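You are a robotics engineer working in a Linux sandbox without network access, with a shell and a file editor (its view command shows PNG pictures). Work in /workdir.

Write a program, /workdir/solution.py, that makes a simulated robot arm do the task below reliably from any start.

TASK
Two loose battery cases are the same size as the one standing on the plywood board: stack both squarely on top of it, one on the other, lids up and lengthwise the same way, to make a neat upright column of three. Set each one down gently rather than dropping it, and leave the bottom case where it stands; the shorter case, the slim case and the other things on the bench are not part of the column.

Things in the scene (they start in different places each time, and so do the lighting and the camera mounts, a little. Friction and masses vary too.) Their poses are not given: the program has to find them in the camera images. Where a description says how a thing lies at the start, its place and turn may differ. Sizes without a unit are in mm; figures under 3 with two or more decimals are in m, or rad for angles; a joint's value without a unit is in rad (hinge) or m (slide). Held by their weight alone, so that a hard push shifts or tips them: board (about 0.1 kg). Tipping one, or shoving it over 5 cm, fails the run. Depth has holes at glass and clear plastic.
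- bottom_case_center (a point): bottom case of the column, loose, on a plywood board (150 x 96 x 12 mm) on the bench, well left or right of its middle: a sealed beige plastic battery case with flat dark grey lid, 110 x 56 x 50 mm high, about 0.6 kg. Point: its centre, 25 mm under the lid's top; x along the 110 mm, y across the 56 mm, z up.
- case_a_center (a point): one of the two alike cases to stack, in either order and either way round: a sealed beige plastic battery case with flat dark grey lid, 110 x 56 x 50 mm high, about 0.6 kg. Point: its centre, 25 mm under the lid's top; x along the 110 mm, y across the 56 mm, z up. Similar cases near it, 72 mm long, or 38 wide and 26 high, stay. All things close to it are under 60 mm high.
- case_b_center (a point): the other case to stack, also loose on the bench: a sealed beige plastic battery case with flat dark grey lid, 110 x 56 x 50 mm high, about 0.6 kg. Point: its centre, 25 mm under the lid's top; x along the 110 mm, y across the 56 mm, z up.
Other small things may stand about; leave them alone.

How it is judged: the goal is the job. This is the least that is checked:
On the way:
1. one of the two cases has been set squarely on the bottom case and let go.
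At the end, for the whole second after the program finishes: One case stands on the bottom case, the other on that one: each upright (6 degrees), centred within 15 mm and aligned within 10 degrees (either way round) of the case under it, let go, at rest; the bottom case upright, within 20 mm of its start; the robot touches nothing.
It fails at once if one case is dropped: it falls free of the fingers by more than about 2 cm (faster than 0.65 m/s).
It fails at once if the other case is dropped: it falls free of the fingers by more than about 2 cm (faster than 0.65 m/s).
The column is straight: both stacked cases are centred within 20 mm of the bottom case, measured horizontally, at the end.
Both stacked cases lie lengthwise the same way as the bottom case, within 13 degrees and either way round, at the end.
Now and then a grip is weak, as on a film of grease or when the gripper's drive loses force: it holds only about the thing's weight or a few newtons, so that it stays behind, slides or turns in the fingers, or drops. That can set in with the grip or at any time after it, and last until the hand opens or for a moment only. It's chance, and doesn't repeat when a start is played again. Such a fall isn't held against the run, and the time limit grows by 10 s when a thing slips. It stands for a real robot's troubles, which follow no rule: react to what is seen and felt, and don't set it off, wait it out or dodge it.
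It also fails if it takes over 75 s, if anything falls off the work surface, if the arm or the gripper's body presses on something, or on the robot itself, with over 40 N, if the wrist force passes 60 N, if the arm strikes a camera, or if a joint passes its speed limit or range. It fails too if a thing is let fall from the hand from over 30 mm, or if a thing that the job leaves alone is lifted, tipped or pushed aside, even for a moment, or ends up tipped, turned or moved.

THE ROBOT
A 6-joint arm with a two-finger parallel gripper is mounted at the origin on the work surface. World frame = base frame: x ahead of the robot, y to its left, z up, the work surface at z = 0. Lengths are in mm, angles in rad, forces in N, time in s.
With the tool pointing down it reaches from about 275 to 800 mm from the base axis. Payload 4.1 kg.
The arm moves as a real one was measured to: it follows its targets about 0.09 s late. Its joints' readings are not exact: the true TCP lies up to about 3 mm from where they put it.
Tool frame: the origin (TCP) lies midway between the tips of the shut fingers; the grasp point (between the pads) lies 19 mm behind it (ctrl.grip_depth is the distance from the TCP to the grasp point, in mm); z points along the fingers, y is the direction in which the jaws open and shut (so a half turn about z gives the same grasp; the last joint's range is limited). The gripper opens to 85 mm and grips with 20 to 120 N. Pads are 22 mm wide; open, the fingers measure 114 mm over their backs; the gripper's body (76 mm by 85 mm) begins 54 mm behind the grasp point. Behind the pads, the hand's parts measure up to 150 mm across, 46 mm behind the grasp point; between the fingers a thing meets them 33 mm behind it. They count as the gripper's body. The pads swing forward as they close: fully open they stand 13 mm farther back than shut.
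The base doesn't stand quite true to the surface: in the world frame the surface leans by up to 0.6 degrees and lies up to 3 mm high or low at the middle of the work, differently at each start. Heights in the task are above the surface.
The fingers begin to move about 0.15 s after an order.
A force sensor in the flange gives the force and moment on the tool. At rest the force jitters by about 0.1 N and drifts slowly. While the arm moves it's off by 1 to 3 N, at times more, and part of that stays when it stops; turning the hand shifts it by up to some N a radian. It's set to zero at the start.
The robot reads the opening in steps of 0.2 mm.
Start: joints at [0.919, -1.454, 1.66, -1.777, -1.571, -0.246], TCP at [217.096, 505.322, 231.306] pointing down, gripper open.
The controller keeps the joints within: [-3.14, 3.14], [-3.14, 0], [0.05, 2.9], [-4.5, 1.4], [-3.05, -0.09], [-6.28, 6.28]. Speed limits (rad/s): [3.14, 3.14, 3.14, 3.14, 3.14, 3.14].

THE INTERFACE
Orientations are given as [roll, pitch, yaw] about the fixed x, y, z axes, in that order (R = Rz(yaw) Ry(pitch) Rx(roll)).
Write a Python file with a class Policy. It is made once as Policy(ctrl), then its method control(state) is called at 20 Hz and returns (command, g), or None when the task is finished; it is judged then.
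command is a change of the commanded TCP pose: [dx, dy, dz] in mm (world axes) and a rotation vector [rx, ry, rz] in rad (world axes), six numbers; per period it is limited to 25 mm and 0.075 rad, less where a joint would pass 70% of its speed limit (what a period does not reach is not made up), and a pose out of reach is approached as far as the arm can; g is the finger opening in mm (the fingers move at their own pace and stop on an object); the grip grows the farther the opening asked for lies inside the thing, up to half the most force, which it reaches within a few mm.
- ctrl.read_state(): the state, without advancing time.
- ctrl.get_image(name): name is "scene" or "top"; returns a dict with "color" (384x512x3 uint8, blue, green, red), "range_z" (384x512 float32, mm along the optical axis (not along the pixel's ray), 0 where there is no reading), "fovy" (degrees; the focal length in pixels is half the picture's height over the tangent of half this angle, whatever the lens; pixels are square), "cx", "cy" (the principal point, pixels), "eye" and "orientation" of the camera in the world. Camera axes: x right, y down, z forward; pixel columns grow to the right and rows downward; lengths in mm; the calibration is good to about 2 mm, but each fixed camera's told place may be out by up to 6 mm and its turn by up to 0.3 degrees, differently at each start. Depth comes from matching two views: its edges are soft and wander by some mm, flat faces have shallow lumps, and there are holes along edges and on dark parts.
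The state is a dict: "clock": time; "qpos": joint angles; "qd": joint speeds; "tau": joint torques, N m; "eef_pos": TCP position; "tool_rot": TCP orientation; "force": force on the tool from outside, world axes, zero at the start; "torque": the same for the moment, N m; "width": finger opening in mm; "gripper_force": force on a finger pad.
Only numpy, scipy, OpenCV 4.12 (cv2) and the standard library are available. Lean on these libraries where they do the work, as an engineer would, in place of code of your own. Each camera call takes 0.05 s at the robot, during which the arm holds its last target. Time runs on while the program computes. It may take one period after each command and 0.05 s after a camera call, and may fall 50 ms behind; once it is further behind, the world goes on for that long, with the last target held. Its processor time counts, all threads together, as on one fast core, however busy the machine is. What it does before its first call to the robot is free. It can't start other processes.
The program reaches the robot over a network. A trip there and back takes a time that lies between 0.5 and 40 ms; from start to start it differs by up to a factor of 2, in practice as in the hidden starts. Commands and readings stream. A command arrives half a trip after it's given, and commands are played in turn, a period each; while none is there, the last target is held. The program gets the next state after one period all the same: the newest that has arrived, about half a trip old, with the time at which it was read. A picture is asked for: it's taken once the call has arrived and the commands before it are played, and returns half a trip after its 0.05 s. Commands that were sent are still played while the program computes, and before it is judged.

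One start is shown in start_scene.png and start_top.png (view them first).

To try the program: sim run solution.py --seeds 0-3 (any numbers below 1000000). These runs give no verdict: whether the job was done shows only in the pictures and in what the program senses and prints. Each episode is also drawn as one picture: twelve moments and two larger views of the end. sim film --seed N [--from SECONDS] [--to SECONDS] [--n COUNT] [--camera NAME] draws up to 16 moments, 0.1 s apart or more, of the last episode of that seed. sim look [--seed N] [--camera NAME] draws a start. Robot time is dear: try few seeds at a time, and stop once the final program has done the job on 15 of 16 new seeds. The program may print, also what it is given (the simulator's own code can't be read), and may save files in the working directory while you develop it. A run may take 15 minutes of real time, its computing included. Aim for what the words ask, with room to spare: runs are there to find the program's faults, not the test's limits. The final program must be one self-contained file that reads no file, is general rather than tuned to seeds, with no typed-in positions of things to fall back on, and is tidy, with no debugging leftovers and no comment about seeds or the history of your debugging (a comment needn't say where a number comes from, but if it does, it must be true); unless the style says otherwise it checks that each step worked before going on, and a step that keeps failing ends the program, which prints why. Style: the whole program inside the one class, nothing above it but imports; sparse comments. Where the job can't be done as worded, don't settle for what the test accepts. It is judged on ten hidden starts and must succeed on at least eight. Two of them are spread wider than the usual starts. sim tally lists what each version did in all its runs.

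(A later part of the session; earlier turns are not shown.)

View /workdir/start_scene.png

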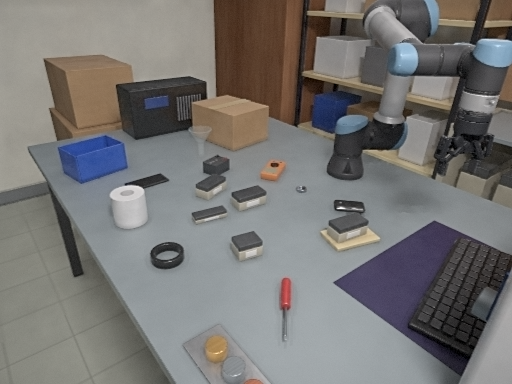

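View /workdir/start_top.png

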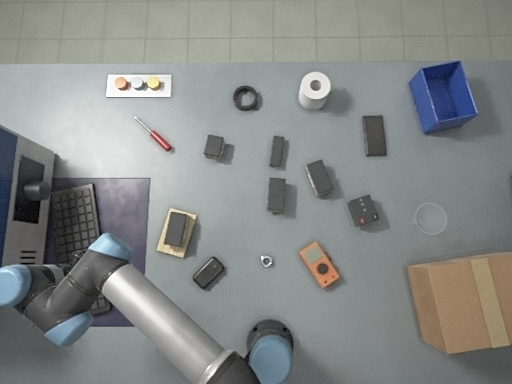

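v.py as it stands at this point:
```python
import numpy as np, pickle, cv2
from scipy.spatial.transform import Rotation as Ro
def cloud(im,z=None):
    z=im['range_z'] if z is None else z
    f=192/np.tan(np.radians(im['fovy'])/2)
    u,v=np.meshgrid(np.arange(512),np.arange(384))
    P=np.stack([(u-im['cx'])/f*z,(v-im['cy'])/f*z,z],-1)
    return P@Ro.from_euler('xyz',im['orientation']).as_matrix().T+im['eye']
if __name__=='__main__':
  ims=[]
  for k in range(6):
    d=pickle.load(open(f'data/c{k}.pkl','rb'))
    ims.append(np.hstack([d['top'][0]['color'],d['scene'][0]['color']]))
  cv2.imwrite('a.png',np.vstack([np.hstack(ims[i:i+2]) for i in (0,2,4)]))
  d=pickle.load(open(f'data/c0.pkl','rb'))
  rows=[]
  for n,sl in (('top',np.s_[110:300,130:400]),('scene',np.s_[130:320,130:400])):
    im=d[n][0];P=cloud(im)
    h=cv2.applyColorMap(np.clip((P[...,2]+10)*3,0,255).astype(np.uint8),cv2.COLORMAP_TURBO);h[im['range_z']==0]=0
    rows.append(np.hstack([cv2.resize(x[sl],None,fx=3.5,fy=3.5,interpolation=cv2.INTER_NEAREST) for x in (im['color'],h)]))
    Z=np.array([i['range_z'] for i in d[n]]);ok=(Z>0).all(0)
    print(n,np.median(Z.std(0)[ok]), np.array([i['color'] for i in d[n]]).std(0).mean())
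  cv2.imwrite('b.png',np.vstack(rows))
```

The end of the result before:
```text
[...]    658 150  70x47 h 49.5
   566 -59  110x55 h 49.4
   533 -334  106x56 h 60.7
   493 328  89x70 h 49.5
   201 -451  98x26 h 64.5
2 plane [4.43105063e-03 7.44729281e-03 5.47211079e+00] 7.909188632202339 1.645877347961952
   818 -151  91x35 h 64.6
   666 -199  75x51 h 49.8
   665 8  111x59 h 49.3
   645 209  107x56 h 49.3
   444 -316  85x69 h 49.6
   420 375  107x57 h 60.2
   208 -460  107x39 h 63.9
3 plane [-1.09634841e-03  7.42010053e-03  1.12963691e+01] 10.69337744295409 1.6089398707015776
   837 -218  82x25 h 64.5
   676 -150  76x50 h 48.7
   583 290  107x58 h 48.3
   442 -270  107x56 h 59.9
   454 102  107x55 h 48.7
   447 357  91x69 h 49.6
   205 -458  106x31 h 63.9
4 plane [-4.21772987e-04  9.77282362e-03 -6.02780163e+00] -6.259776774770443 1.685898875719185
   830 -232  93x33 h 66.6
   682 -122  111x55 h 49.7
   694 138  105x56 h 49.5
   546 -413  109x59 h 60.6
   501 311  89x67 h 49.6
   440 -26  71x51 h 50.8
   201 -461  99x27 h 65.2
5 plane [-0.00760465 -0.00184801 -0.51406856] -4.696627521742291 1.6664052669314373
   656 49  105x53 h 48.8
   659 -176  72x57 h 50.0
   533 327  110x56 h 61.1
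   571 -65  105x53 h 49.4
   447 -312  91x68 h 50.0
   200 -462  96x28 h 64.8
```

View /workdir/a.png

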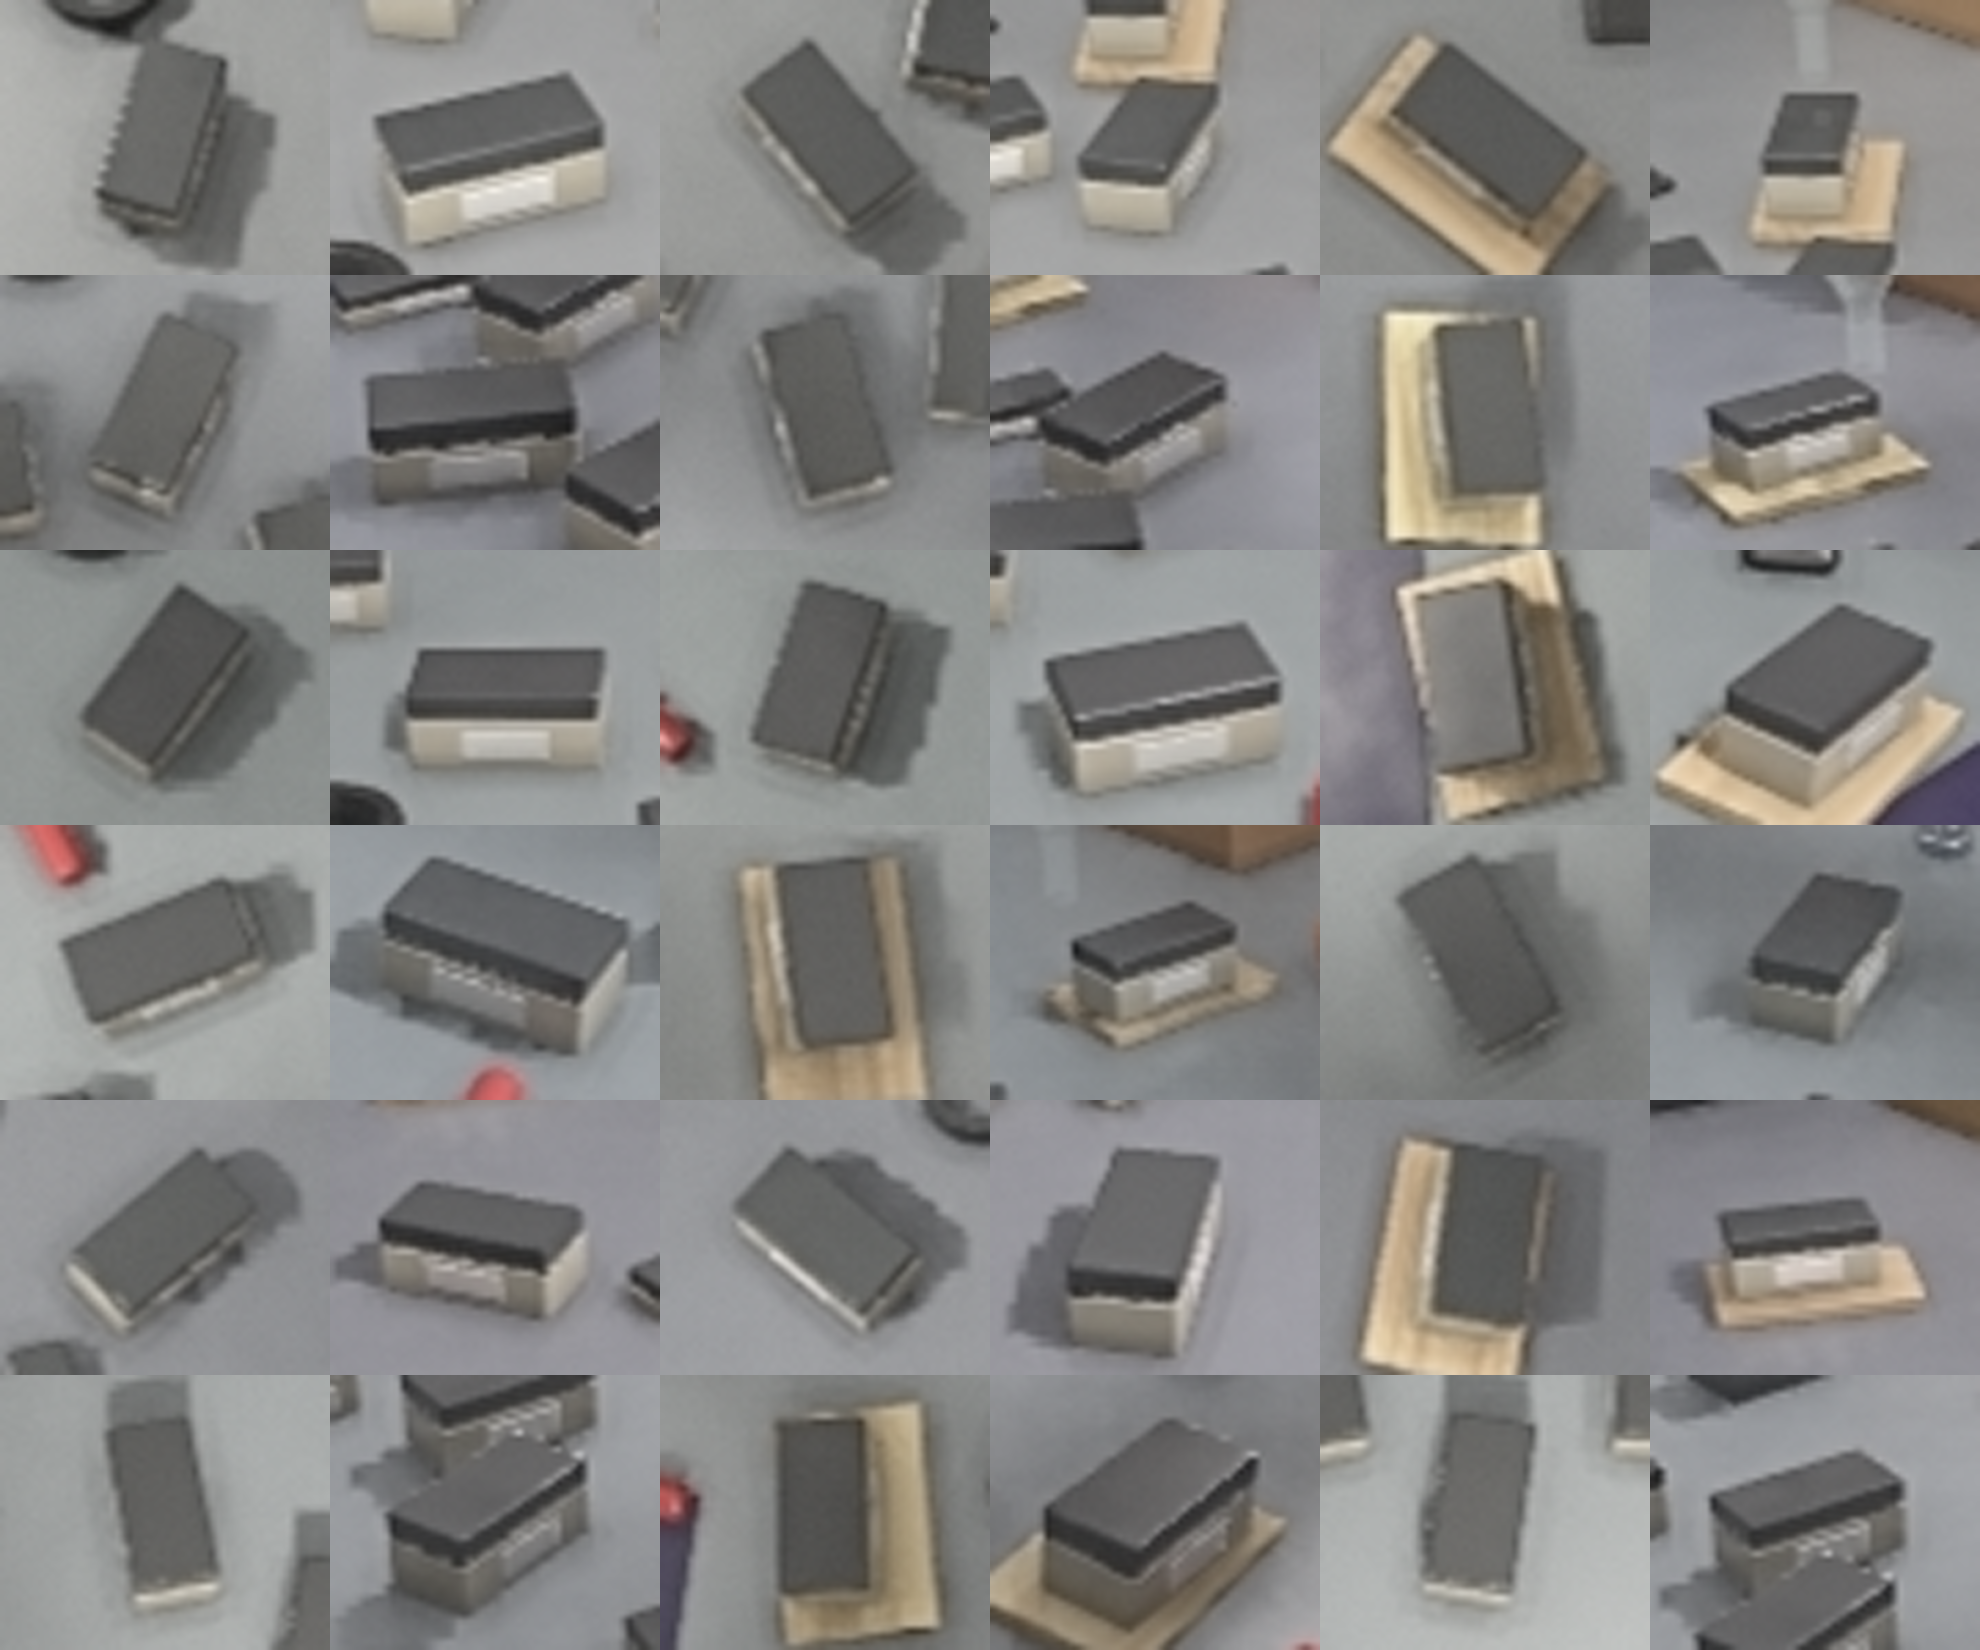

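```bash
cd /workdir; cat > v3.py <<'E'
from v import *
import time
from scipy import ndimage as nd, optimize as op
def view(ims):
    im=ims[0];Z=np.array([i['range_z'] for i in ims]);n=(Z>0).sum(0);z=Z.sum(0)/np.maximum(n,1)
    P=cloud(im,z);ok=(n>0)&(P[...,0]>250)&(P[...,0]<850)&(abs(P[...,1])<500)
    m=ok&(abs(P[...,2])<20)
    for t in(8,5,4):
        c=np.linalg.lstsq(np.c_[P[m][:,:2],np.ones(m.sum())],P[m][:,2],rcond=None)[0];H=P[...,2]-P[...,:2]@c[:2]-c[2];m=ok&(abs(H)<t)
    col=np.mean([j['color'] for j in ims],0).astype(np.float32)
    return dict(P=P,H=H,ok=ok,c=c,col=col,g=np.log(col.mean(2)+10),R=Ro.from_euler('xyz',im['orientation']).as_matrix(),eye=im['eye'],f=192/np.tan(np.radians(im['fovy'])/2),pp=np.array([im['cx'],im['cy']]))
def proj(V,p):
    q=(p-V['eye'])@V['R'];return q[...,:2]/q[...,2:]*V['f']+V['pp']
S=np.array([[a,b,c] for a in(-1,1) for b in(-1,1) for c in(0,-1)],float)
def corners(x,y,z,a,L=110,W=56,T=13):
    return (S*[L/2,W/2,T])@Ro.from_euler('z',a).as_matrix().T+[x,y,z]
def score(V,C,w=.7):
    uv=proj(V,C);h=uv[cv2.convexHull(uv.astype(np.float32),returnPoints=False)[:,0]]
    e=np.roll(h,-1,0)-h;l=np.linalg.norm(e,axis=1);n=np.c_[e[:,1],-e[:,0]]/l[:,None]
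    t=np.linspace(.06,.94,16)[:,None,None];p=h+t*e
    s=lambda q:nd.map_coordinates(V['g'],[q[...,1],q[...,0]],order=1)
    d=s(p+w*n)-s(p-w*n)
    return (np.tanh(d/.5)*l).sum()/l.sum()/16
def fit(V,x,y,h,a,free=False,T=13):
    z=V['c']@[x,y,1]+h
    if free: f=lambda p,w:-score(V,corners(p[0],p[1],z,p[2]/50,*p[3:]),w);p=np.array([x,y,a*50,110,56,T])
    else: f=lambda p,w:-score(V,corners(p[0],p[1],z,p[2]/50,T=T),w);p=np.array([x,y,a*50])
    for w,st in((2,5),(.7,1.5)):
        r=op.minimize(f,p,args=(w,),method='Nelder-Mead',options=dict(initial_simplex=np.vstack([p,p+st*np.eye(len(p))]),xatol=.1,fatol=1e-3));p=r.x
    p[2]=np.degrees(p[2]/50);return np.r_[p,-r.fun]
np.set_printoptions(precision=2,suppress=True,linewidth=200)
if __name__=='__main__':
 for k in range(6):
    d=pickle.load(open(f'data/c{k}.pkl','rb'));T=view(d['top']);Sc=view(d['scene'])
    print(k,T['c'][:2]*1000,Sc['c'][:2]*1000,T['c']@[550,0,1],Sc['c']@[550,0,1])
    H=T['H'];L,N=nd.label(T['ok']&(H>38)&(H<90))
    for i in range(1,N+1):
        mm=L==i
        if mm.sum()<150: continue
        h=np.median(H[mm]);mm&=H>h-10
        (x,y),(a,b),an=cv2.minAreaRect(T['P'][mm][:,:2].astype(np.float32))
        if a<b:a,b,an=b,a,an+90
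        if a>100 and 45<b<70 and h<70:
            hh=50 if h<55 else 62
            t=time.time();p=fit(T,x,y,hh,np.radians(an));t=time.time()-t;q=fit(Sc,p[0],p[1],hh,np.radians(p[2]))
            print('  ',p,'depth-col',np.array([x,y,an])-p[:3],'scene-top',q[:3]-p[:3],q[3:],'free',fit(T,x,y,hh,np.radians(an),1)[3:],fit(Sc,q[0],q[1],hh,np.radians(q[2]),1)[3:],'%.3f'%t)
E
python3 v3.py
```

```text
0 [8.92 0.1 ] [10.32  1.68] -2.3457623900504903 -4.4057760933792105
   [710.51  84.22 164.48   0.38] depth-col [-1.72  1.16  0.43] scene-top [ 0.29  5.9  -0.85] [0.7] free [120.9   63.07  17.15   0.34] [105.84  54.97  13.49   0.74] 0.014
   [ 617.71 -116.54   39.13    0.53] depth-col [0.05 3.09 2.76] scene-top [1.57 5.61 1.1 ] [0.68] free [117.38  53.26  16.1    0.52] [107.38  52.88  13.73   0.71] 0.014
   [ 512.86 -302.2    51.04    0.59] depth-col [-0.02  1.31 -2.02] scene-top [2.29 5.19 0.9 ] [0.68] free [108.43  51.3   22.84   0.61] [115.51  52.07  11.03   0.73] 0.012
1 [-9.83  5.21] [-8.57  3.36] -0.925691362908065 -6.257463521146377
   [690.97  31.54 152.6    0.38] depth-col [0.55 2.49 1.6 ] scene-top [ 9.42 -4.26  0.23] [0.61] free [105.98  53.44  26.17   0.38] [106.29  60.16  10.64   0.64] 0.015
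   [567.85 -60.95  13.46   0.4 ] depth-col [-1.72  2.05  1.5 ] scene-top [ 9.17 -2.69  2.79] [0.64] free [106.42  54.24  21.88   0.41] [108.49  51.68  13.83   0.67] 0.010
   [ 532.74 -336.92    2.36    0.44] depth-col [ 0.7   2.65 -1.63] scene-top [10.04 -3.04 -1.13] [0.72] free [108.08  55.97   3.25   0.51] [105.15  50.57  15.71   0.74] 0.011
2 [4.44 7.47] [ 0.64 12.71] 7.908782990727117 -8.335087760580947
   [664.9    7.06 140.     0.52] depth-col [ 0.15  1.27 -0.16] scene-top [-5.09  6.06 -0.11] [0.77] free [103.12  50.33  30.85   0.54] [106.36  62.91   8.85   0.8 ] 0.014
   [645.55 205.71 158.52   0.5 ] depth-col [-1.01  2.92 -1.95] scene-top [-5.62  6.75 -0.43] [0.72] free [107.56  53.9   13.31   0.54] [107.22  56.09  12.21   0.75] 0.012
   [421.71 373.81   5.89   0.39] depth-col [-1.6   1.13  0.75] scene-top [-4.13  7.4   1.29] [0.69] free [108.77  52.7   14.81   0.44] [110.18  54.03  10.96   0.75] 0.013
3 [-1.48  7.52] [-5.95  9.28] 10.722245603949283 5.715687835117871
   [582.21 288.2  111.3    0.51] depth-col [0.48 2.18 0.53] scene-top [-4.82  2.4   0.64] [0.61] free [116.91  53.16  13.5    0.56] [105.76  54.52  14.6    0.66] 0.012
   [ 443.55 -273.38    4.19    0.55] depth-col [-1.1   3.08  0.05] scene-top [-5.81  2.38  0.49] [0.7] free [108.08  52.96  19.75   0.57] [106.46  54.6   13.95   0.72] 0.012
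   [455.18 100.92  28.4    0.33] depth-col [-0.92  0.59 -0.02] scene-top [-6.06  3.71 -0.02] [0.59] free [119.06  55.38   5.98   0.34] [109.01  52.31  14.31   0.63] 0.014
4 [-0.17  9.78] [-3.02  7.19] -6.277421508141743 2.2725871193854594
   [ 683.92 -124.51  125.21    0.44] depth-col [-2.31  2.69  0.03] scene-top [6.18 5.2  0.43] [0.7] free [108.53  54.2   17.19   0.45] [106.09  54.22  14.65   0.72] 0.016
   [696.94 135.37  44.44   0.41] depth-col [-2.68  2.26 -2.2 ] scene-top [4.7  3.6  0.32] [0.57] free [107.22  57.24  15.73   0.42] [109.95  53.6   13.02   0.6 ] 0.014
   [ 547.23 -414.73  162.91    0.49] depth-col [-0.86  1.68  2.73] scene-top [8.66 4.38 0.18] [0.69] free [108.3   53.03  10.74   0.58] [106.13  54.64  14.17   0.71] 0.013
5 [-8.55 -1.77] [-10.13  -0.56] -4.6293372572198175 6.774134840887232
   [657.31  49.23  15.26   0.53] depth-col [-1.16 -0.07  0.52] scene-top [5.13 6.59 0.97] [0.4] free [112.43  55.37  -0.01   0.54] [107.3   52.94  11.61   0.47] 0.013
   [534.71 326.34   8.6    0.53] depth-col [-2.06  0.34  0.7 ] scene-top [6.25 3.36 1.3 ] [0.52] free [106.33  51.65  20.88   0.59] [110.02  55.48  10.99   0.56] 0.013
   [573.19 -63.58 174.8    0.45] depth-col [-2.46 -1.5   0.08] scene-top [5.86 5.76 1.26] [0.66] free [110.88  59.12   9.15   0.47] [105.77  54.52  14.18   0.68] 0.011
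```

```bash
cd /workdir; cat > solution.py <<'E'
import cv2
import numpy as np
from scipy import ndimage, optimize
from scipy.spatial.transform import Rotation


class Policy:
    DT = 0.05
    LENGTH, WIDTH, HEIGHT, LID, BOARD = 110.0, 56.0, 50.0, 13.0, 12.0
    GRIP_Z = 11.0
    PARK = (105.0, 405.0, 250.0)

    class Failure(Exception):
        pass

    def __init__(self, ctrl):
        cv2.setNumThreads(1)
        self.ctrl = ctrl
        self.state = ctrl.read_state()
        self.pos = np.array(self.state["eef_pos"], float)
        self.yaw = self.park_yaw = float(self.state["tool_rot"][2])
        self.opening = 85.0
        self.planes = {}
        self.steps = self.job()

    def control(self, state):
        self.state = state
        try:
            return next(self.steps, None)
        except self.Failure as why:
            print("Stopped:", why)
            return None

    def job(self):
        yield from self.move(self.PARK)
        top, scene, cases = self.survey()
        print(cases)
        base = max(cases, key=lambda c: c["h"])
        loose = [c for c in cases if c is not base]
        for n, c in enumerate(loose):
            z = self.level(c["xy"]) + self.GRIP_Z
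            yield from self.move([*c["xy"], 200], self.nearest(c["yaw"]))
            self.opening = 80
            yield from self.move([*c["xy"], z + 60])
            yield from self.move([*c["xy"], z], speed=80)
            self.opening = 40
            yield from self.wait(1.0)
            zt = self.level(base["xy"]) + self.GRIP_Z + 62 + 50 * n
            yield from self.move([*c["xy"], zt + 40], speed=200)
            yield from self.wait(0.4)
            self.look("scene", 2)
            yield from self.move([*base["xy"], zt + 40], self.nearest(base["yaw"]), speed=300)
            yield from self.wait(0.4)
            self.look("scene", 2)
            self.look("top", 1)
            yield from self.move([*base["xy"], zt + 8], speed=60)
            yield from self.wait(0.3)
            f0 = self.state["force"][2]
            while self.state["force"][2] - f0 < 4 and self.pos[2] > zt - 10:
                yield self.step(self.pos - [0, 0, 0.3], self.yaw)
            yield from self.wait(0.4)
            print("touch", self.pos[2] - zt, self.state["force"])
            self.look("scene", 3)
            self.opening = 80
            yield from self.wait(0.8)
            yield from self.move(self.pos + [0, 0, 90], speed=200)
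            yield from self.move(self.PARK, self.park_yaw)
            print(self.survey()[2])

    def nearest(self, yaw):
        return self.yaw + (yaw - self.yaw + np.pi / 2) % np.pi - np.pi / 2

    def level(self, xy):
        slope = np.mean([p[:2] for p in self.planes.values()], axis=0)
        return 0.75 * slope @ (np.asarray(xy) - [550, 0])

    def step(self, pos, yaw):
        command = np.r_[pos - self.pos, 0, 0, yaw - self.yaw]
        self.pos, self.yaw = np.array(pos, float), yaw
        return command, self.opening

    def wait(self, seconds):
        for _ in range(round(seconds / self.DT)):
            yield self.step(self.pos, self.yaw)

    def move(self, goal, yaw=None, speed=420.0):
        yaw = self.yaw if yaw is None else yaw
        a = np.array([np.hypot(*self.pos[:2]), np.arctan2(self.pos[1], self.pos[0]), self.pos[2], self.yaw])
        b = np.array([np.hypot(*goal[:2]), np.arctan2(goal[1], goal[0]), goal[2], yaw])
        d = b - a
        length = np.linalg.norm([d[0], d[1] * max(a[0], b[0]), d[2]])
        ramp = 6
        n = int(np.ceil(max(length / speed, abs(d[3]) / 1.2, abs(d[3] - d[1]) / 1.8) / self.DT))
        rate = np.convolve(np.ones(max(n, 1)), np.hanning(ramp + 2)[1:-1])
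        for s in np.cumsum(rate) / rate.sum():
            r, t, z, w = a + s * d
            yield self.step(np.array([r * np.cos(t), r * np.sin(t), z]), w)

    def look(self, name, frames):
        shots = [self.ctrl.get_image(name) for _ in range(frames)]
        shot = shots[0]
        ranges = np.array([s["range_z"] for s in shots])
        count = (ranges > 0).sum(0)
        z = ranges.sum(0) / np.maximum(count, 1)
        view = {"eye": np.array(shot["eye"]), "rot": Rotation.from_euler("xyz", shot["orientation"]).as_matrix(),
                "focal": z.shape[0] / 2 / np.tan(np.radians(shot["fovy"]) / 2), "centre": np.array([shot["cx"], shot["cy"]])}
        v, u = np.indices(z.shape)
        rays = np.dstack([(u - shot["cx"]) / view["focal"], (v - shot["cy"]) / view["focal"], np.ones_like(z)])
        points = (rays * z[..., None]) @ view["rot"].T + view["eye"]
        valid = count > 0
        if name not in self.planes:
            p = points[valid & (points[..., 0] > 250) & (points[..., 0] < 850) & (abs(points[..., 1]) < 500)]
            plane = np.array([0, 0, np.median(p[:, 2])])
            for band in (12, 7, 4):
                q = p[abs(p[:, 2] - p[:, :2] @ plane[:2] - plane[2]) < band]
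                plane = np.linalg.lstsq(np.c_[q[:, :2], np.ones(len(q))], q[:, 2], rcond=None)[0]
            self.planes[name] = plane
        plane = view["plane"] = self.planes[name]
        points[..., 2] -= points[..., :2] @ plane[:2] + plane[2]
        view.update(points=points, valid=valid, shade=np.log(np.mean([s["color"] for s in shots], axis=(0, 3)) + 10))
        return view

    def survey(self):
        yield_ = None
        top, scene = self.look("top", 3), self.look("scene", 3)
        P = top["points"]; H = P[..., 2]
        labels, n = ndimage.label(top["valid"] & (H > 38) & (H < 190) & (P[..., 0] > 280))
        out = []
        for i in range(1, n + 1):
            m = labels == i
            if not 200 < m.sum() < 2500:
                continue
            h = np.percentile(H[m], 75)
            m &= H > h - 10
            xy, (a, b), t = cv2.minAreaRect(P[m][:, :2].astype(np.float32))
            if a < b:
                a, b, t = b, a, t + 90
            if 100 < a < 122 and 48 < b < 66:
                out.append(dict(xy=np.array(xy), yaw=np.radians(t), h=h))
        return top, scene, out
E
cat > wrap.txt <<'E'


import pickle, os, time
_P = Policy
class Policy(_P):
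    def __init__(self, ctrl):
        self.log=[]; self.shots=[]; me=self
        self.fn='/workdir/data/r%03d.pkl'%len([f for f in os.listdir('/workdir/data') if f[0]=='r'])
        print(self.fn)
        class C:
            grip_depth=ctrl.grip_depth
            def read_state(s): return ctrl.read_state()
            def get_image(s,n):
                im=ctrl.get_image(n); me.shots.append((n,len(me.log),im,dict(me.state))); return im
        super().__init__(C())
    def control(self,s):
        try: r=super().control(s)
        except Exception:
            import traceback; print(traceback.format_exc()); r=None
        self.log.append(dict(s,cmd=self.pos.copy(),cyaw=self.yaw,g=self.opening))
        if r is None:
            pickle.dump((self.log,self.shots),open(self.fn,'wb'))
        return r
E
cat solution.py wrap.txt > dev.py; time sim run dev.py --seeds 0-1; ls pics
```

```text
seed 0: ran (34.38 s, 0.07 s of it while the program computed)
  peaks (forces smoothed over 0.04 s; joint_speed as a share of its limit): {'wrist_N': 11.39, 'joint_speed': 0.52}
  printed:
    /workdir/data/r000.pkl
    [{'xy': array([581.64428711, 290.53433228]), 'yaw': np.float64(1.9655992724652698), 'h': np.float64(49.304878164237714)}, {'xy': array([454.7276001 , 102.64810181]), 'yaw': np.float64(0.49536836922659105), 'h': np.float64(50.21521668851921)}, {'xy': array([ 442.72613525, -270.69668579]), 'yaw': np.float64(0.0940066237130844), 'h': np.float64(60.69243569735701)}]
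    touch 0.2000000000000739 [-8.94825417 -5.25494989  4.37150078]
    [{'xy': array([ 442.39715576, -263.55633545]), 'yaw': np.float64(0.12193848972659434), 'h': np.float64(110.70238528878292)}, {'xy': array([454.53067017, 102.40213013]), 'yaw': np.float64(0.4788427555828632), 'h': np.float64(49.8335064379401)}]
    touch 0.5000000000000142 [ 0.59621583 -0.82397468  7.31409701]
    [{'xy': array([ 440.61090088, -263.72412109]), 'yaw': np.float64(0.10568287900550852), 'h': np.float64(160.0576926425078)}]
seed 1: ran (34.53 s)
  peaks (forces smoothed over 0.04 s; joint_speed as a share of its limit): {'wrist_N': 27.36, 'joint_speed': 0.41}
  printed:
    /workdir/data/r000.pkl
    [{'xy': array([691.90112305,  35.87697601]), 'yaw': np.float64(2.689177910242386), 'h': np.float64(50.94708597046676)}, {'xy': array([565.59637451, -58.05178833]), 'yaw': np.float64(0.2534748955085366), 'h': np.float64(50.99188195711463)}, {'xy': array([ 533.68408203, -334.43917847]), 'yaw': np.float64(0.007795157294891946), 'h': np.float64(62.71181509468844)}]
    touch 1.7000000000000597 [-2.29411901  7.60189266  4.48171443]
    [{'xy': array([ 540.60333252, -321.51055908]), 'yaw': np.float64(3.1380939257077016), 'h': np.float64(111.61704812304656)}, {'xy': array([565.86877441, -58.47943878]), 'yaw': np.float64(0.22463312721908743), 'h': np.float64(51.07834154482846)}]
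    touch 4.699999999999932 [-6.11804097  1.832305    4.18209898]
    [{'xy': array([ 531.65869141, -321.89956665]), 'yaw': np.float64(0.00296683635575393), 'h': np.float64(161.2722505807966)}]
seed 0 drawn, picture: /workdir/pics/film_8_0.png
seed 1 drawn, picture: /workdir/pics/film_8_1.png
2 run
film_8_0.png
film_8_1.png

real	0m51.330s
user	0m0.030s
sys	0m0.011s
```

View /workdir/pics/film_8_1.png

```bash
cd /workdir; sed -i "s|self.fn=.*|self.fn='/workdir/data/r%d_%d.pkl'%(time.time()%100000,abs(ctrl.read_state()['qd'][0])*1e8)|" wrap.txt; cat > pl.py <<'E'
import pickle,sys,numpy as np,cv2
from v3 import proj,Ro
log,shots=pickle.load(open(sys.argv[1],'rb'))
np.set_printoptions(precision=2,suppress=True,linewidth=200)
for i,s in enumerate(log):
    if i%3==0 and i<340: print(i,'%.2f'%s['clock'],s['cmd'],s['eef_pos']-s['cmd'],s['g'],'%.1f %.1f'%(s['width'],s['gripper_force']),s['force'],s['torque'])
t=[];last=None
for n,i,im,s in shots:
    if (n,i)==last: continue
    last=(n,i)
    if s['width']>70: continue
    V=dict(R=Ro.from_euler('xyz',im['orientation']).as_matrix(),eye=im['eye'],f=192/np.tan(np.radians(im['fovy'])/2),pp=np.array([im['cx'],im['cy']]))
    u,v=proj(V,s['eef_pos']).round()
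    from v import cloud
    h=cv2.applyColorMap(np.clip((cloud(im)[...,2]+10),0,255).astype(np.uint8),cv2.COLORMAP_TURBO);h[im['range_z']==0]=0
    t.append(np.vstack([cv2.resize(cv2.getRectSubPix(x,(71,91),(u,v)),None,fx=3.5,fy=3.5,interpolation=cv2.INTER_CUBIC) for x in (im['color'],h)]))
cv2.imwrite('a.png',np.hstack(t))
E
python3 pl.py data/r000.pkl
```

View /workdir/a.png

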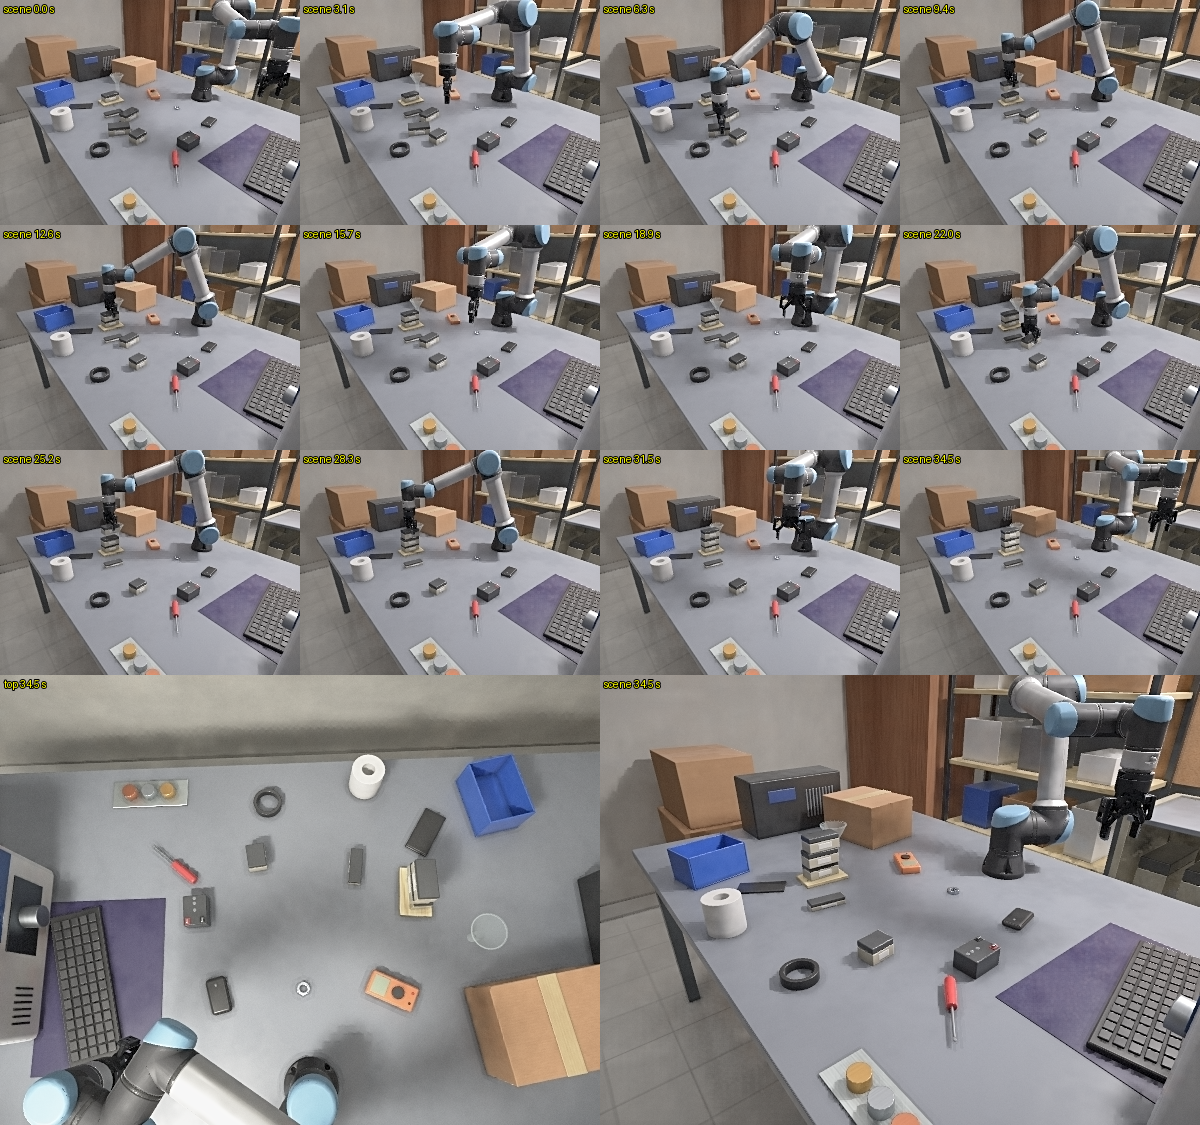

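```text
0 0.00 [216.23 504.73 231.42] [ 0.87  0.59 -0.13] 85.0 85.3 0.0 [0. 0. 0.] [0.01 0.01 0.  ]
3 0.14 [192.68 487.74 234.93] [22.34 16.07 -3.46] 85.0 85.3 0.0 [ 1.2   1.58 -0.08] [ 0.17 -0.19  0.  ]
6 0.29 [149.82 451.77 241.82] [40.65 33.95 -6.79] 85.0 85.0 0.0 [ 1.83  1.2  -0.09] [ 0.14 -0.13 -0.01]
9 0.44 [114.43 415.8  248.17] [34.24 34.67 -5.96] 85.0 85.0 0.0 [-0.56  0.18 -0.48] [0.02 0.05 0.01]
12 0.59 [105. 405. 250.] [ 9.96 11.44 -1.55] 85.0 85.0 0.0 [-1.59 -1.33 -0.03] [-0.23  0.22 -0.  ]
15 1.15 [115.41 407.23 249.11] [-10.09  -2.17   0.89] 85.0 85.0 0.0 [-0.95  0.7  -0.49] [-0.02  0.09 -0.  ]
18 1.30 [152.74 412.87 246.02] [-35.08  -5.14   3.09] 85.0 85.0 0.0 [-2.08  0.23  1.52] [-0.02  0.21  0.  ]
21 1.45 [195.72 415.1  242.61] [-41.66  -2.06   3.46] 85.0 85.0 0.0 [ 1.12  1.53 -0.53] [ 0.03  0.04 -0.  ]
24 1.60 [240.17 412.87 239.2 ] [-43.11   2.24   3.37] 85.0 85.0 0.0 [ 0.01  2.12 -0.97] [ 0.04  0.02 -0.03]
27 1.75 [285.62 405.94 235.8 ] [-44.05   6.8    3.36] 85.0 85.0 0.0 [ 0.21  1.62 -0.6 ] [0.04 0.01 0.  ]
30 1.90 [331.58 394.14 232.39] [-44.54  11.53   3.37] 85.0 85.0 0.0 [1.8  1.85 0.63] [ 0.04  0.   -0.01]
33 2.05 [377.55 377.33 228.98] [-44.52  16.37   3.35] 85.0 85.0 0.0 [ 1.37  2.34 -0.05] [ 0.04  0.   -0.03]
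36 2.20 [422.98 355.44 225.57] [-44.02  21.33   3.35] 85.0 85.0 0.0 [ 2.34  3.08 -1.04] [ 0.05 -0.02 -0.02]
39 2.35 [467.34 328.43 222.16] [-42.97  26.27   3.34] 85.0 85.0 0.0 [2.01 3.52 0.14] [ 0.04 -0.02 -0.04]
42 2.50 [510.08 296.34 218.75] [-41.4   31.2    3.34] 85.0 85.0 0.0 [ 1.81  4.05 -0.24] [ 0.05 -0.01 -0.04]
45 2.65 [550.65 259.25 215.34] [-39.29  36.04   3.33] 85.0 85.0 0.0 [2.02 4.09 0.83] [ 0.03 -0.02 -0.03]
48 2.80 [588.49 217.33 211.93] [-36.61  40.71   3.32] 85.0 85.0 0.0 [1.52 4.17 0.85] [ 0.03 -0.04 -0.05]
51 2.95 [623.08 170.76 208.52] [-33.45  45.22   3.34] 85.0 85.0 0.0 [0.29 4.06 0.41] [ 0.07 -0.03 -0.06]
54 3.10 [653.88 119.81 205.11] [-29.77  49.49   3.32] 85.0 85.0 0.0 [ 1.26  4.88 -0.25] [ 0.06 -0.03 -0.06]
57 3.25 [679.96  65.81 201.77] [-25.17  52.39   3.26] 85.0 85.0 0.0 [ 2.51  6.14 -1.15] [ 0.06 -0.05 -0.08]
60 3.40 [691.51  36.93 200.06] [-11.38  28.46   1.63] 85.0 85.0 0.0 [2.24 3.29 0.4 ] [-0.17 -0.13 -0.06]
63 3.55 [691.9   35.88 194.76] [-0.85  1.76  5.08] 80 85.0 0.0 [ 2.22  4.87 -0.69] [-0.18 -0.1  -0.1 ]
66 3.70 [691.9   35.88 153.62] [ 0.4  -0.21 39.08] 80 81.6 0.0 [0.95 5.26 1.21] [ 0.02  0.   -0.08]
69 3.85 [691.9   35.88  98.95] [ 0.58 -0.07 52.94] 80 80.1 0.0 [1.69 5.75 0.31] [ 0.02  0.01 -0.08]
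72 4.00 [691.9   35.88  71.12] [ 0.02  0.   27.29] 80 80.1 0.0 [ 0.9   6.02 -2.3 ] [ 0.03 -0.03 -0.09]
75 4.15 [691.9   35.88  69.07] [-0.56  0.03  2.5 ] 80 80.1 0.0 [ 1.19  5.34 -1.13] [ 0.03 -0.01 -0.08]
78 4.30 [691.9   35.88  60.75] [ 0.03 -0.02  7.78] 80 80.1 0.0 [0.75 5.63 0.69] [ 0.03 -0.02 -0.07]
81 4.45 [691.9   35.88  49.5 ] [ 0.06 -0.01 10.86] 80 80.1 0.0 [0.78 4.78 0.24] [ 0.04 -0.03 -0.08]
84 4.60 [691.9   35.88  38.25] [ 0.03 -0.   10.94] 80 80.1 0.0 [1.28 5.18 0.68] [ 0.04  0.01 -0.07]
87 4.75 [691.9   35.88  27.  ] [-0.   -0.   10.91] 80 80.1 0.0 [1.47 5.9  0.69] [ 0.02  0.   -0.1 ]
90 4.90 [691.9   35.88  15.95] [ 0.01  0.   10.71] 80 80.1 0.0 [0.76 5.48 0.65] [ 0.02 -0.   -0.08]
93 5.05 [691.9   35.88  10.33] [-0.01  0.    5.54] 80 80.1 0.0 [0.57 5.64 0.11] [ 0.03  0.02 -0.08]
96 5.20 [691.9   35.88  10.13] [-0.13 -0.    0.29] 40 80.1 0.0 [1.19 6.   0.42] [ 0.04  0.01 -0.08]
99 5.35 [691.9   35.88  10.13] [-0.01 -0.   -0.  ] 40 76.5 0.0 [1.27 6.04 0.5 ] [ 0.03  0.   -0.1 ]
102 5.50 [691.9   35.88  10.13] [ 0.08 -0.24  0.18] 40 55.6 47.7 [-9.87 12.7  50.55] [ 0.96  3.18 -0.4 ]
105 5.65 [691.9   35.88  10.13] [ 0.26 -0.1   0.47] 40 55.4 67.0 [0.9  5.79 4.92] [-0.19  0.16 -0.09]
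108 5.80 [691.9   35.88  10.13] [ 0.27 -0.11  0.49] 40 55.4 67.0 [1.06 5.81 5.14] [-0.17  0.16 -0.1 ]
111 5.95 [691.9   35.88  10.13] [ 0.28 -0.09  0.48] 40 55.4 67.0 [0.95 5.87 4.9 ] [-0.19  0.17 -0.07]
114 6.10 [691.9   35.88  10.13] [ 0.28 -0.11  0.47] 40 55.4 67.0 [0.88 5.82 5.37] [-0.18  0.16 -0.08]
117 6.25 [691.9   35.88  17.37] [ 0.19 -0.09 -6.69] 40 55.4 66.4 [2.49 5.77 0.13] [-0.11 -0.26 -0.05]
120 6.40 [691.9   35.88  42.56] [ -0.74   0.08 -24.64] 40 55.4 66.0 [ 0.52  6.04 -5.87] [ 0.05  0.05 -0.09]
123 6.55 [691.9   35.88  70.36] [ -0.38   0.05 -27.63] 40 55.4 66.0 [ 1.27  6.68 -4.7 ] [ 0.06  0.01 -0.08]
126 6.70 [691.9   35.88  97.66] [ -0.25   0.03 -27.01] 40 55.4 66.0 [-0.28  4.02 -4.48] [ 0.05  0.04 -0.07]
129 6.85 [691.9   35.88 111.56] [ -0.13   0.04 -14.14] 40 55.4 66.0 [ 0.81  6.09 -4.52] [ 0.05  0.06 -0.07]
132 7.00 [691.9   35.88 112.06] [ 0.01  0.04 -1.18] 40 55.4 66.0 [ 1.74  5.44 -3.51] [ 0.06  0.03 -0.08]
135 7.15 [691.9   35.88 112.06] [-0.24  0.05 -0.49] 40 55.4 66.0 [ 1.49  5.07 -4.68] [ 0.04  0.04 -0.08]
138 7.30 [691.9   35.88 112.06] [-0.3   0.04 -0.57] 40 55.4 66.0 [ 1.25  4.97 -5.06] [ 0.04  0.03 -0.08]
141 7.59 [690.7   24.4  112.06] [ 0.86 11.25 -0.58] 40 55.4 66.0 [ 1.44  5.72 -4.88] [ 0.17  0.   -0.07]
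144 7.74 [685.06 -15.08 112.06] [ 5.01 37.51 -0.61] 40 55.4 66.0 [ 1.39  7.2  -3.21] [ 0.45 -0.02 -0.09]
147 7.89 [676.24 -57.81 112.06] [ 8.31 41.59 -0.56] 40 55.4 66.1 [ 1.27  5.94 -5.03] [ 0.04 -0.   -0.08]
150 8.04 [664.79 -99.48 112.06] [10.86 40.45 -0.56] 40 55.4 66.1 [ 0.09  5.82 -4.87] [ 0.04  0.01 -0.07]
153 8.19 [ 650.79 -139.95  112.06] [13.32 39.27 -0.56] 40 55.4 66.1 [ 0.92  7.23 -5.49] [ 0.03 -0.   -0.08]
156 8.34 [ 634.37 -179.04  112.06] [15.68 37.93 -0.54] 40 55.4 66.2 [ 0.82  5.25 -5.14] [ 0.01  0.01 -0.09]
159 8.49 [ 615.63 -216.63  112.06] [17.91 36.5  -0.55] 40 55.4 66.2 [ 1.3   6.26 -5.19] [ 0.03  0.01 -0.09]
162 8.64 [ 594.7  -252.57  112.06] [20.05 34.93 -0.53] 40 55.4 66.2 [-0.08  5.99 -5.02] [ 0.01  0.02 -0.1 ]
165 8.79 [ 571.71 -286.75  112.06] [22.05 33.2  -0.52] 40 55.4 66.2 [ 0.63  6.42 -4.81] [ 0.01  0.02 -0.11]
168 8.94 [ 547.27 -318.47  112.06] [23.47 30.86 -0.49] 40 55.4 66.2 [-0.39  6.5  -5.67] [ 0.    0.02 -0.11]
171 9.09 [ 534.16 -333.9   112.06] [12.69 15.34 -0.51] 40 55.4 66.2 [-1.23  5.05 -5.23] [-0.21  0.2  -0.1 ]
174 9.24 [ 533.68 -334.44  112.06] [ 0.67  1.09 -0.48] 40 55.4 66.2 [-0.81  6.19 -4.75] [-0.16  0.21 -0.12]
177 9.39 [ 533.68 -334.44  112.06] [-0.3   0.1  -0.51] 40 55.4 66.2 [-0.41  7.47 -4.9 ] [ 0.04  0.04 -0.13]
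180 9.54 [ 533.68 -334.44  112.06] [-0.24  0.19 -0.5 ] 40 55.4 66.2 [-0.12  7.41 -4.99] [ 0.02  0.05 -0.11]
183 9.89 [ 533.68 -334.44  109.78] [-0.23  0.18  1.72] 40 55.4 66.2 [-0.07  7.26 -4.6 ] [ 0.02  0.05 -0.12]
186 10.04 [ 533.68 -334.44  101.88] [-0.15  0.14  7.04] 40 55.4 66.2 [ 0.27  6.37 -3.81] [ 0.01  0.05 -0.1 ]
189 10.19 [ 533.68 -334.44   93.15] [-0.22  0.19  7.98] 40 55.4 66.2 [ 0.62  7.11 -3.97] [ 0.04  0.05 -0.13]
192 10.34 [ 533.68 -334.44   84.58] [-0.22  0.2   7.82] 40 55.4 66.2 [ 0.28  6.24 -4.32] [ 0.04  0.06 -0.1 ]
195 10.49 [ 533.68 -334.44   80.21] [-0.24  0.22  3.8 ] 40 55.4 66.2 [ 0.33  6.87 -4.35] [ 0.02  0.06 -0.12]
198 10.64 [ 533.68 -334.44   80.06] [-0.31  0.28 -0.28] 40 55.4 66.2 [ 0.07  6.37 -5.12] [ 0.03  0.05 -0.08]
201 10.79 [ 533.68 -334.44   80.06] [-0.25  0.23 -0.51] 40 55.4 66.2 [ 0.19  6.41 -4.55] [ 0.02  0.04 -0.1 ]
204 10.94 [ 533.68 -334.44   79.46] [-0.24  0.19  0.11] 40 55.4 66.2 [ 0.1   6.59 -4.44] [ 0.02  0.06 -0.12]
207 11.09 [ 533.68 -334.44   78.56] [-0.24  0.21  0.39] 40 55.4 66.2 [ 0.12  6.51 -4.76] [ 0.01  0.04 -0.11]
210 11.24 [ 533.68 -334.44   77.66] [-0.24  0.23  0.38] 40 55.4 66.2 [-0.09  6.52 -4.99] [ 0.02  0.04 -0.09]
213 11.39 [ 533.68 -334.44   76.76] [-0.24  0.22  0.37] 40 55.4 66.2 [ 0.54  6.36 -4.71] [ 0.04  0.05 -0.11]
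216 11.54 [ 533.68 -334.44   75.86] [-0.24  0.22  0.39] 40 55.4 66.2 [ 0.04  6.32 -4.51] [ 0.03  0.04 -0.09]
219 11.69 [ 533.68 -334.44   74.96] [-0.25  0.22  0.38] 40 55.4 66.2 [-0.04  6.1  -4.86] [ 0.02  0.05 -0.09]
222 11.84 [ 533.68 -334.44   74.06] [-0.24  0.23  0.4 ] 40 55.4 66.2 [-0.22  5.59 -4.49] [ 0.01  0.04 -0.1 ]
225 11.99 [ 533.68 -334.44   73.76] [-0.04  0.05  0.31] 40 55.4 66.8 [-1.85  7.57  4.58] [ 0.4   0.52 -0.11]
228 12.14 [ 533.68 -334.44   73.76] [ 0.02 -0.02  0.31] 40 55.4 66.9 [-2.54  7.77  4.64] [ 0.49  0.57 -0.09]
231 12.29 [ 533.68 -334.44   73.76] [0.02 0.01 0.31] 40 55.4 66.9 [-2.11  7.8   4.83] [ 0.49  0.57 -0.09]
234 12.65 [ 533.68 -334.44   73.76] [ 0.02 -0.02  0.31] 80 55.4 66.9 [-2.24  7.86  4.84] [ 0.48  0.56 -0.1 ]
237 12.80 [ 533.68 -334.44   73.76] [-0.01  0.02  0.04] 80 66.0 0.0 [0.03 6.06 0.23] [ 0.03  0.   -0.1 ]
240 12.95 [ 533.68 -334.44   73.76] [-0.02  0.01 -0.  ] 80 79.9 0.0 [-0.27  6.15  0.54] [ 0.02 -0.   -0.12]
243 13.10 [ 533.68 -334.44   73.76] [-0.01  0.02 -0.01] 80 80.1 0.0 [0.05 5.77 0.15] [ 0.01 -0.01 -0.1 ]
246 13.25 [ 533.68 -334.44   73.76] [0.   0.01 0.02] 80 80.1 0.0 [-0.08  5.94  0.2 ] [ 0.01  0.   -0.09]
249 13.40 [ 533.68 -334.44   76.58] [-0.   0.  -2.8] 80 80.1 0.0 [-0.09  5.9   0.21] [ 0.02 -0.02 -0.11]
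252 13.55 [ 533.68 -334.44   98.76] [ -0.19   0.17 -21.06] 80 80.1 0.0 [ 0.25  6.88 -1.36] [ 0.03 -0.01 -0.1 ]
255 13.70 [ 533.68 -334.44  128.76] [ -0.1    0.07 -29.06] 80 80.1 0.0 [-0.3   6.3  -1.84] [ 0.02  0.   -0.11]
258 13.85 [ 533.68 -334.44  155.94] [  0.07  -0.06 -26.28] 80 80.1 0.0 [ 0.02  7.3  -1.14] [ 0.02 -0.   -0.11]
261 14.00 [ 533.68 -334.44  163.76] [ 0.19 -0.18 -7.98] 80 80.1 0.0 [0.12 6.23 1.1 ] [ 0.02 -0.01 -0.1 ]
264 14.15 [ 539.52 -319.37  164.92] [ -5.54 -14.73  -1.14] 80 80.1 0.0 [-0.13  5.73  0.21] [-0.09  0.03 -0.11]
267 14.30 [ 556.56 -266.47  168.96] [-16.05 -49.94  -3.97] 80 80.1 0.0 [-0.65  3.48 -0.55] [-0.29  0.07 -0.1 ]
270 14.45 [ 569.49 -207.52  173.42] [-12.49 -57.22  -4.42] 80 80.1 0.0 [-0.77  7.09 -0.49] [ 0.01 -0.04 -0.09]
273 14.60 [ 576.33 -148.62  177.88] [ -6.53 -57.08  -4.33] 80 80.1 0.0 [ 1.6   6.33 -0.84] [ 0.02 -0.06 -0.09]
276 14.75 [577.22 -90.36 182.34] [ -0.74 -56.4   -4.3 ] 80 80.1 0.0 [ 1.43  5.36 -0.97] [ 0.04 -0.06 -0.08]
279 14.90 [572.34 -33.35 186.81] [  4.82 -55.19  -4.31] 80 80.1 0.0 [1.52 4.98 0.06] [ 0.04 -0.06 -0.09]
282 15.05 [561.95  21.86 191.27] [ 10.16 -53.43  -4.32] 80 80.1 0.0 [1.26 5.57 0.28] [ 0.02 -0.05 -0.06]
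285 15.20 [546.35  74.74 195.73] [ 15.21 -51.17  -4.31] 80 80.1 0.0 [ 1.5   4.01 -1.57] [ 0.02 -0.04 -0.06]
288 15.35 [525.9  124.82 200.19] [ 19.9  -48.45  -4.33] 80 80.1 0.0 [2.81 3.71 0.33] [ 0.03 -0.05 -0.07]
291 15.50 [500.98 171.67 204.65] [ 24.21 -45.3   -4.31] 80 80.1 0.0 [ 2.93  3.91 -0.63] [ 0.04 -0.06 -0.07]
294 15.65 [472.02 214.89 209.11] [ 28.1  -41.8   -4.31] 80 80.1 0.0 [ 1.64  4.08 -0.5 ] [ 0.04 -0.04 -0.06]
297 15.80 [439.51 254.15 213.57] [ 31.56 -37.94  -4.3 ] 80 80.1 0.0 [ 2.29  3.34 -0.98] [ 0.04 -0.04 -0.05]
300 15.95 [403.91 289.19 218.03] [ 34.52 -33.85  -4.31] 80 80.1 0.0 [2.31 2.31 0.12] [ 0.04 -0.04 -0.04]
303 16.10 [365.74 319.78 222.49] [ 37.01 -29.55  -4.3 ] 80 80.1 0.0 [ 1.15  1.86 -0.39] [ 0.04 -0.05 -0.01]
306 16.25 [325.53 345.76 226.95] [ 38.99 -25.08  -4.28] 80 80.1 0.0 [ 1.36  2.91 -0.88] [ 0.03 -0.04 -0.02]
309 16.40 [283.79 367.04 231.41] [ 40.46 -20.51  -4.3 ] 80 80.1 0.0 [1.5  2.21 0.2 ] [ 0.02 -0.02 -0.01]
312 16.55 [241.06 383.56 235.87] [ 41.41 -15.92  -4.3 ] 80 80.1 0.0 [ 1.25  1.25 -0.55] [ 0.04 -0.03 -0.01]
315 16.70 [197.85 395.34 240.33] [ 41.85 -11.33  -4.31] 80 80.1 0.0 [ 1.16  1.5  -0.23] [ 0.03  0.   -0.01]
318 16.85 [154.68 402.45 244.8 ] [41.81 -6.79 -4.31] 80 80.1 0.0 [ 1.83  1.51 -0.79] [ 0.03 -0.01 -0.01]
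321 17.00 [116.   404.95 248.84] [37.33 -2.34 -3.89] 80 80.1 0.0 [0.6  1.18 0.27] [ 0.02  0.03 -0.01]
324 17.15 [105. 405. 250.] [11.61 -0.   -1.1 ] 80 80.1 0.0 [-0.71  1.54 -0.01] [ 0.04  0.24 -0.01]
327 17.71 [117.02 404.75 249.02] [-11.65   0.25   0.96] 80 80.1 0.0 [-0.18  0.52 -0.53] [-0.01  0.1   0.  ]
330 17.86 [159.21 401.09 245.62] [-39.63   3.62   3.33] 80 80.1 0.0 [-0.79  0.8   0.93] [0.04 0.25 0.01]
333 18.01 [206.17 391.87 241.88] [-45.52   9.07   3.72] 80 80.1 0.0 [-0.69  0.88 -0.43] [0.05 0.03 0.01]
336 18.16 [252.91 377.1  238.12] [-45.31  14.42   3.66] 80 80.1 0.0 [-0.61  0.53  0.31] [ 0.05 -0.02  0.01]
339 18.31 [298.78 356.72 234.38] [-44.43  19.84   3.64] 80 80.1 0.0 [-0.68  0.17 -0.54] [ 0.04 -0.01 -0.  ]
```

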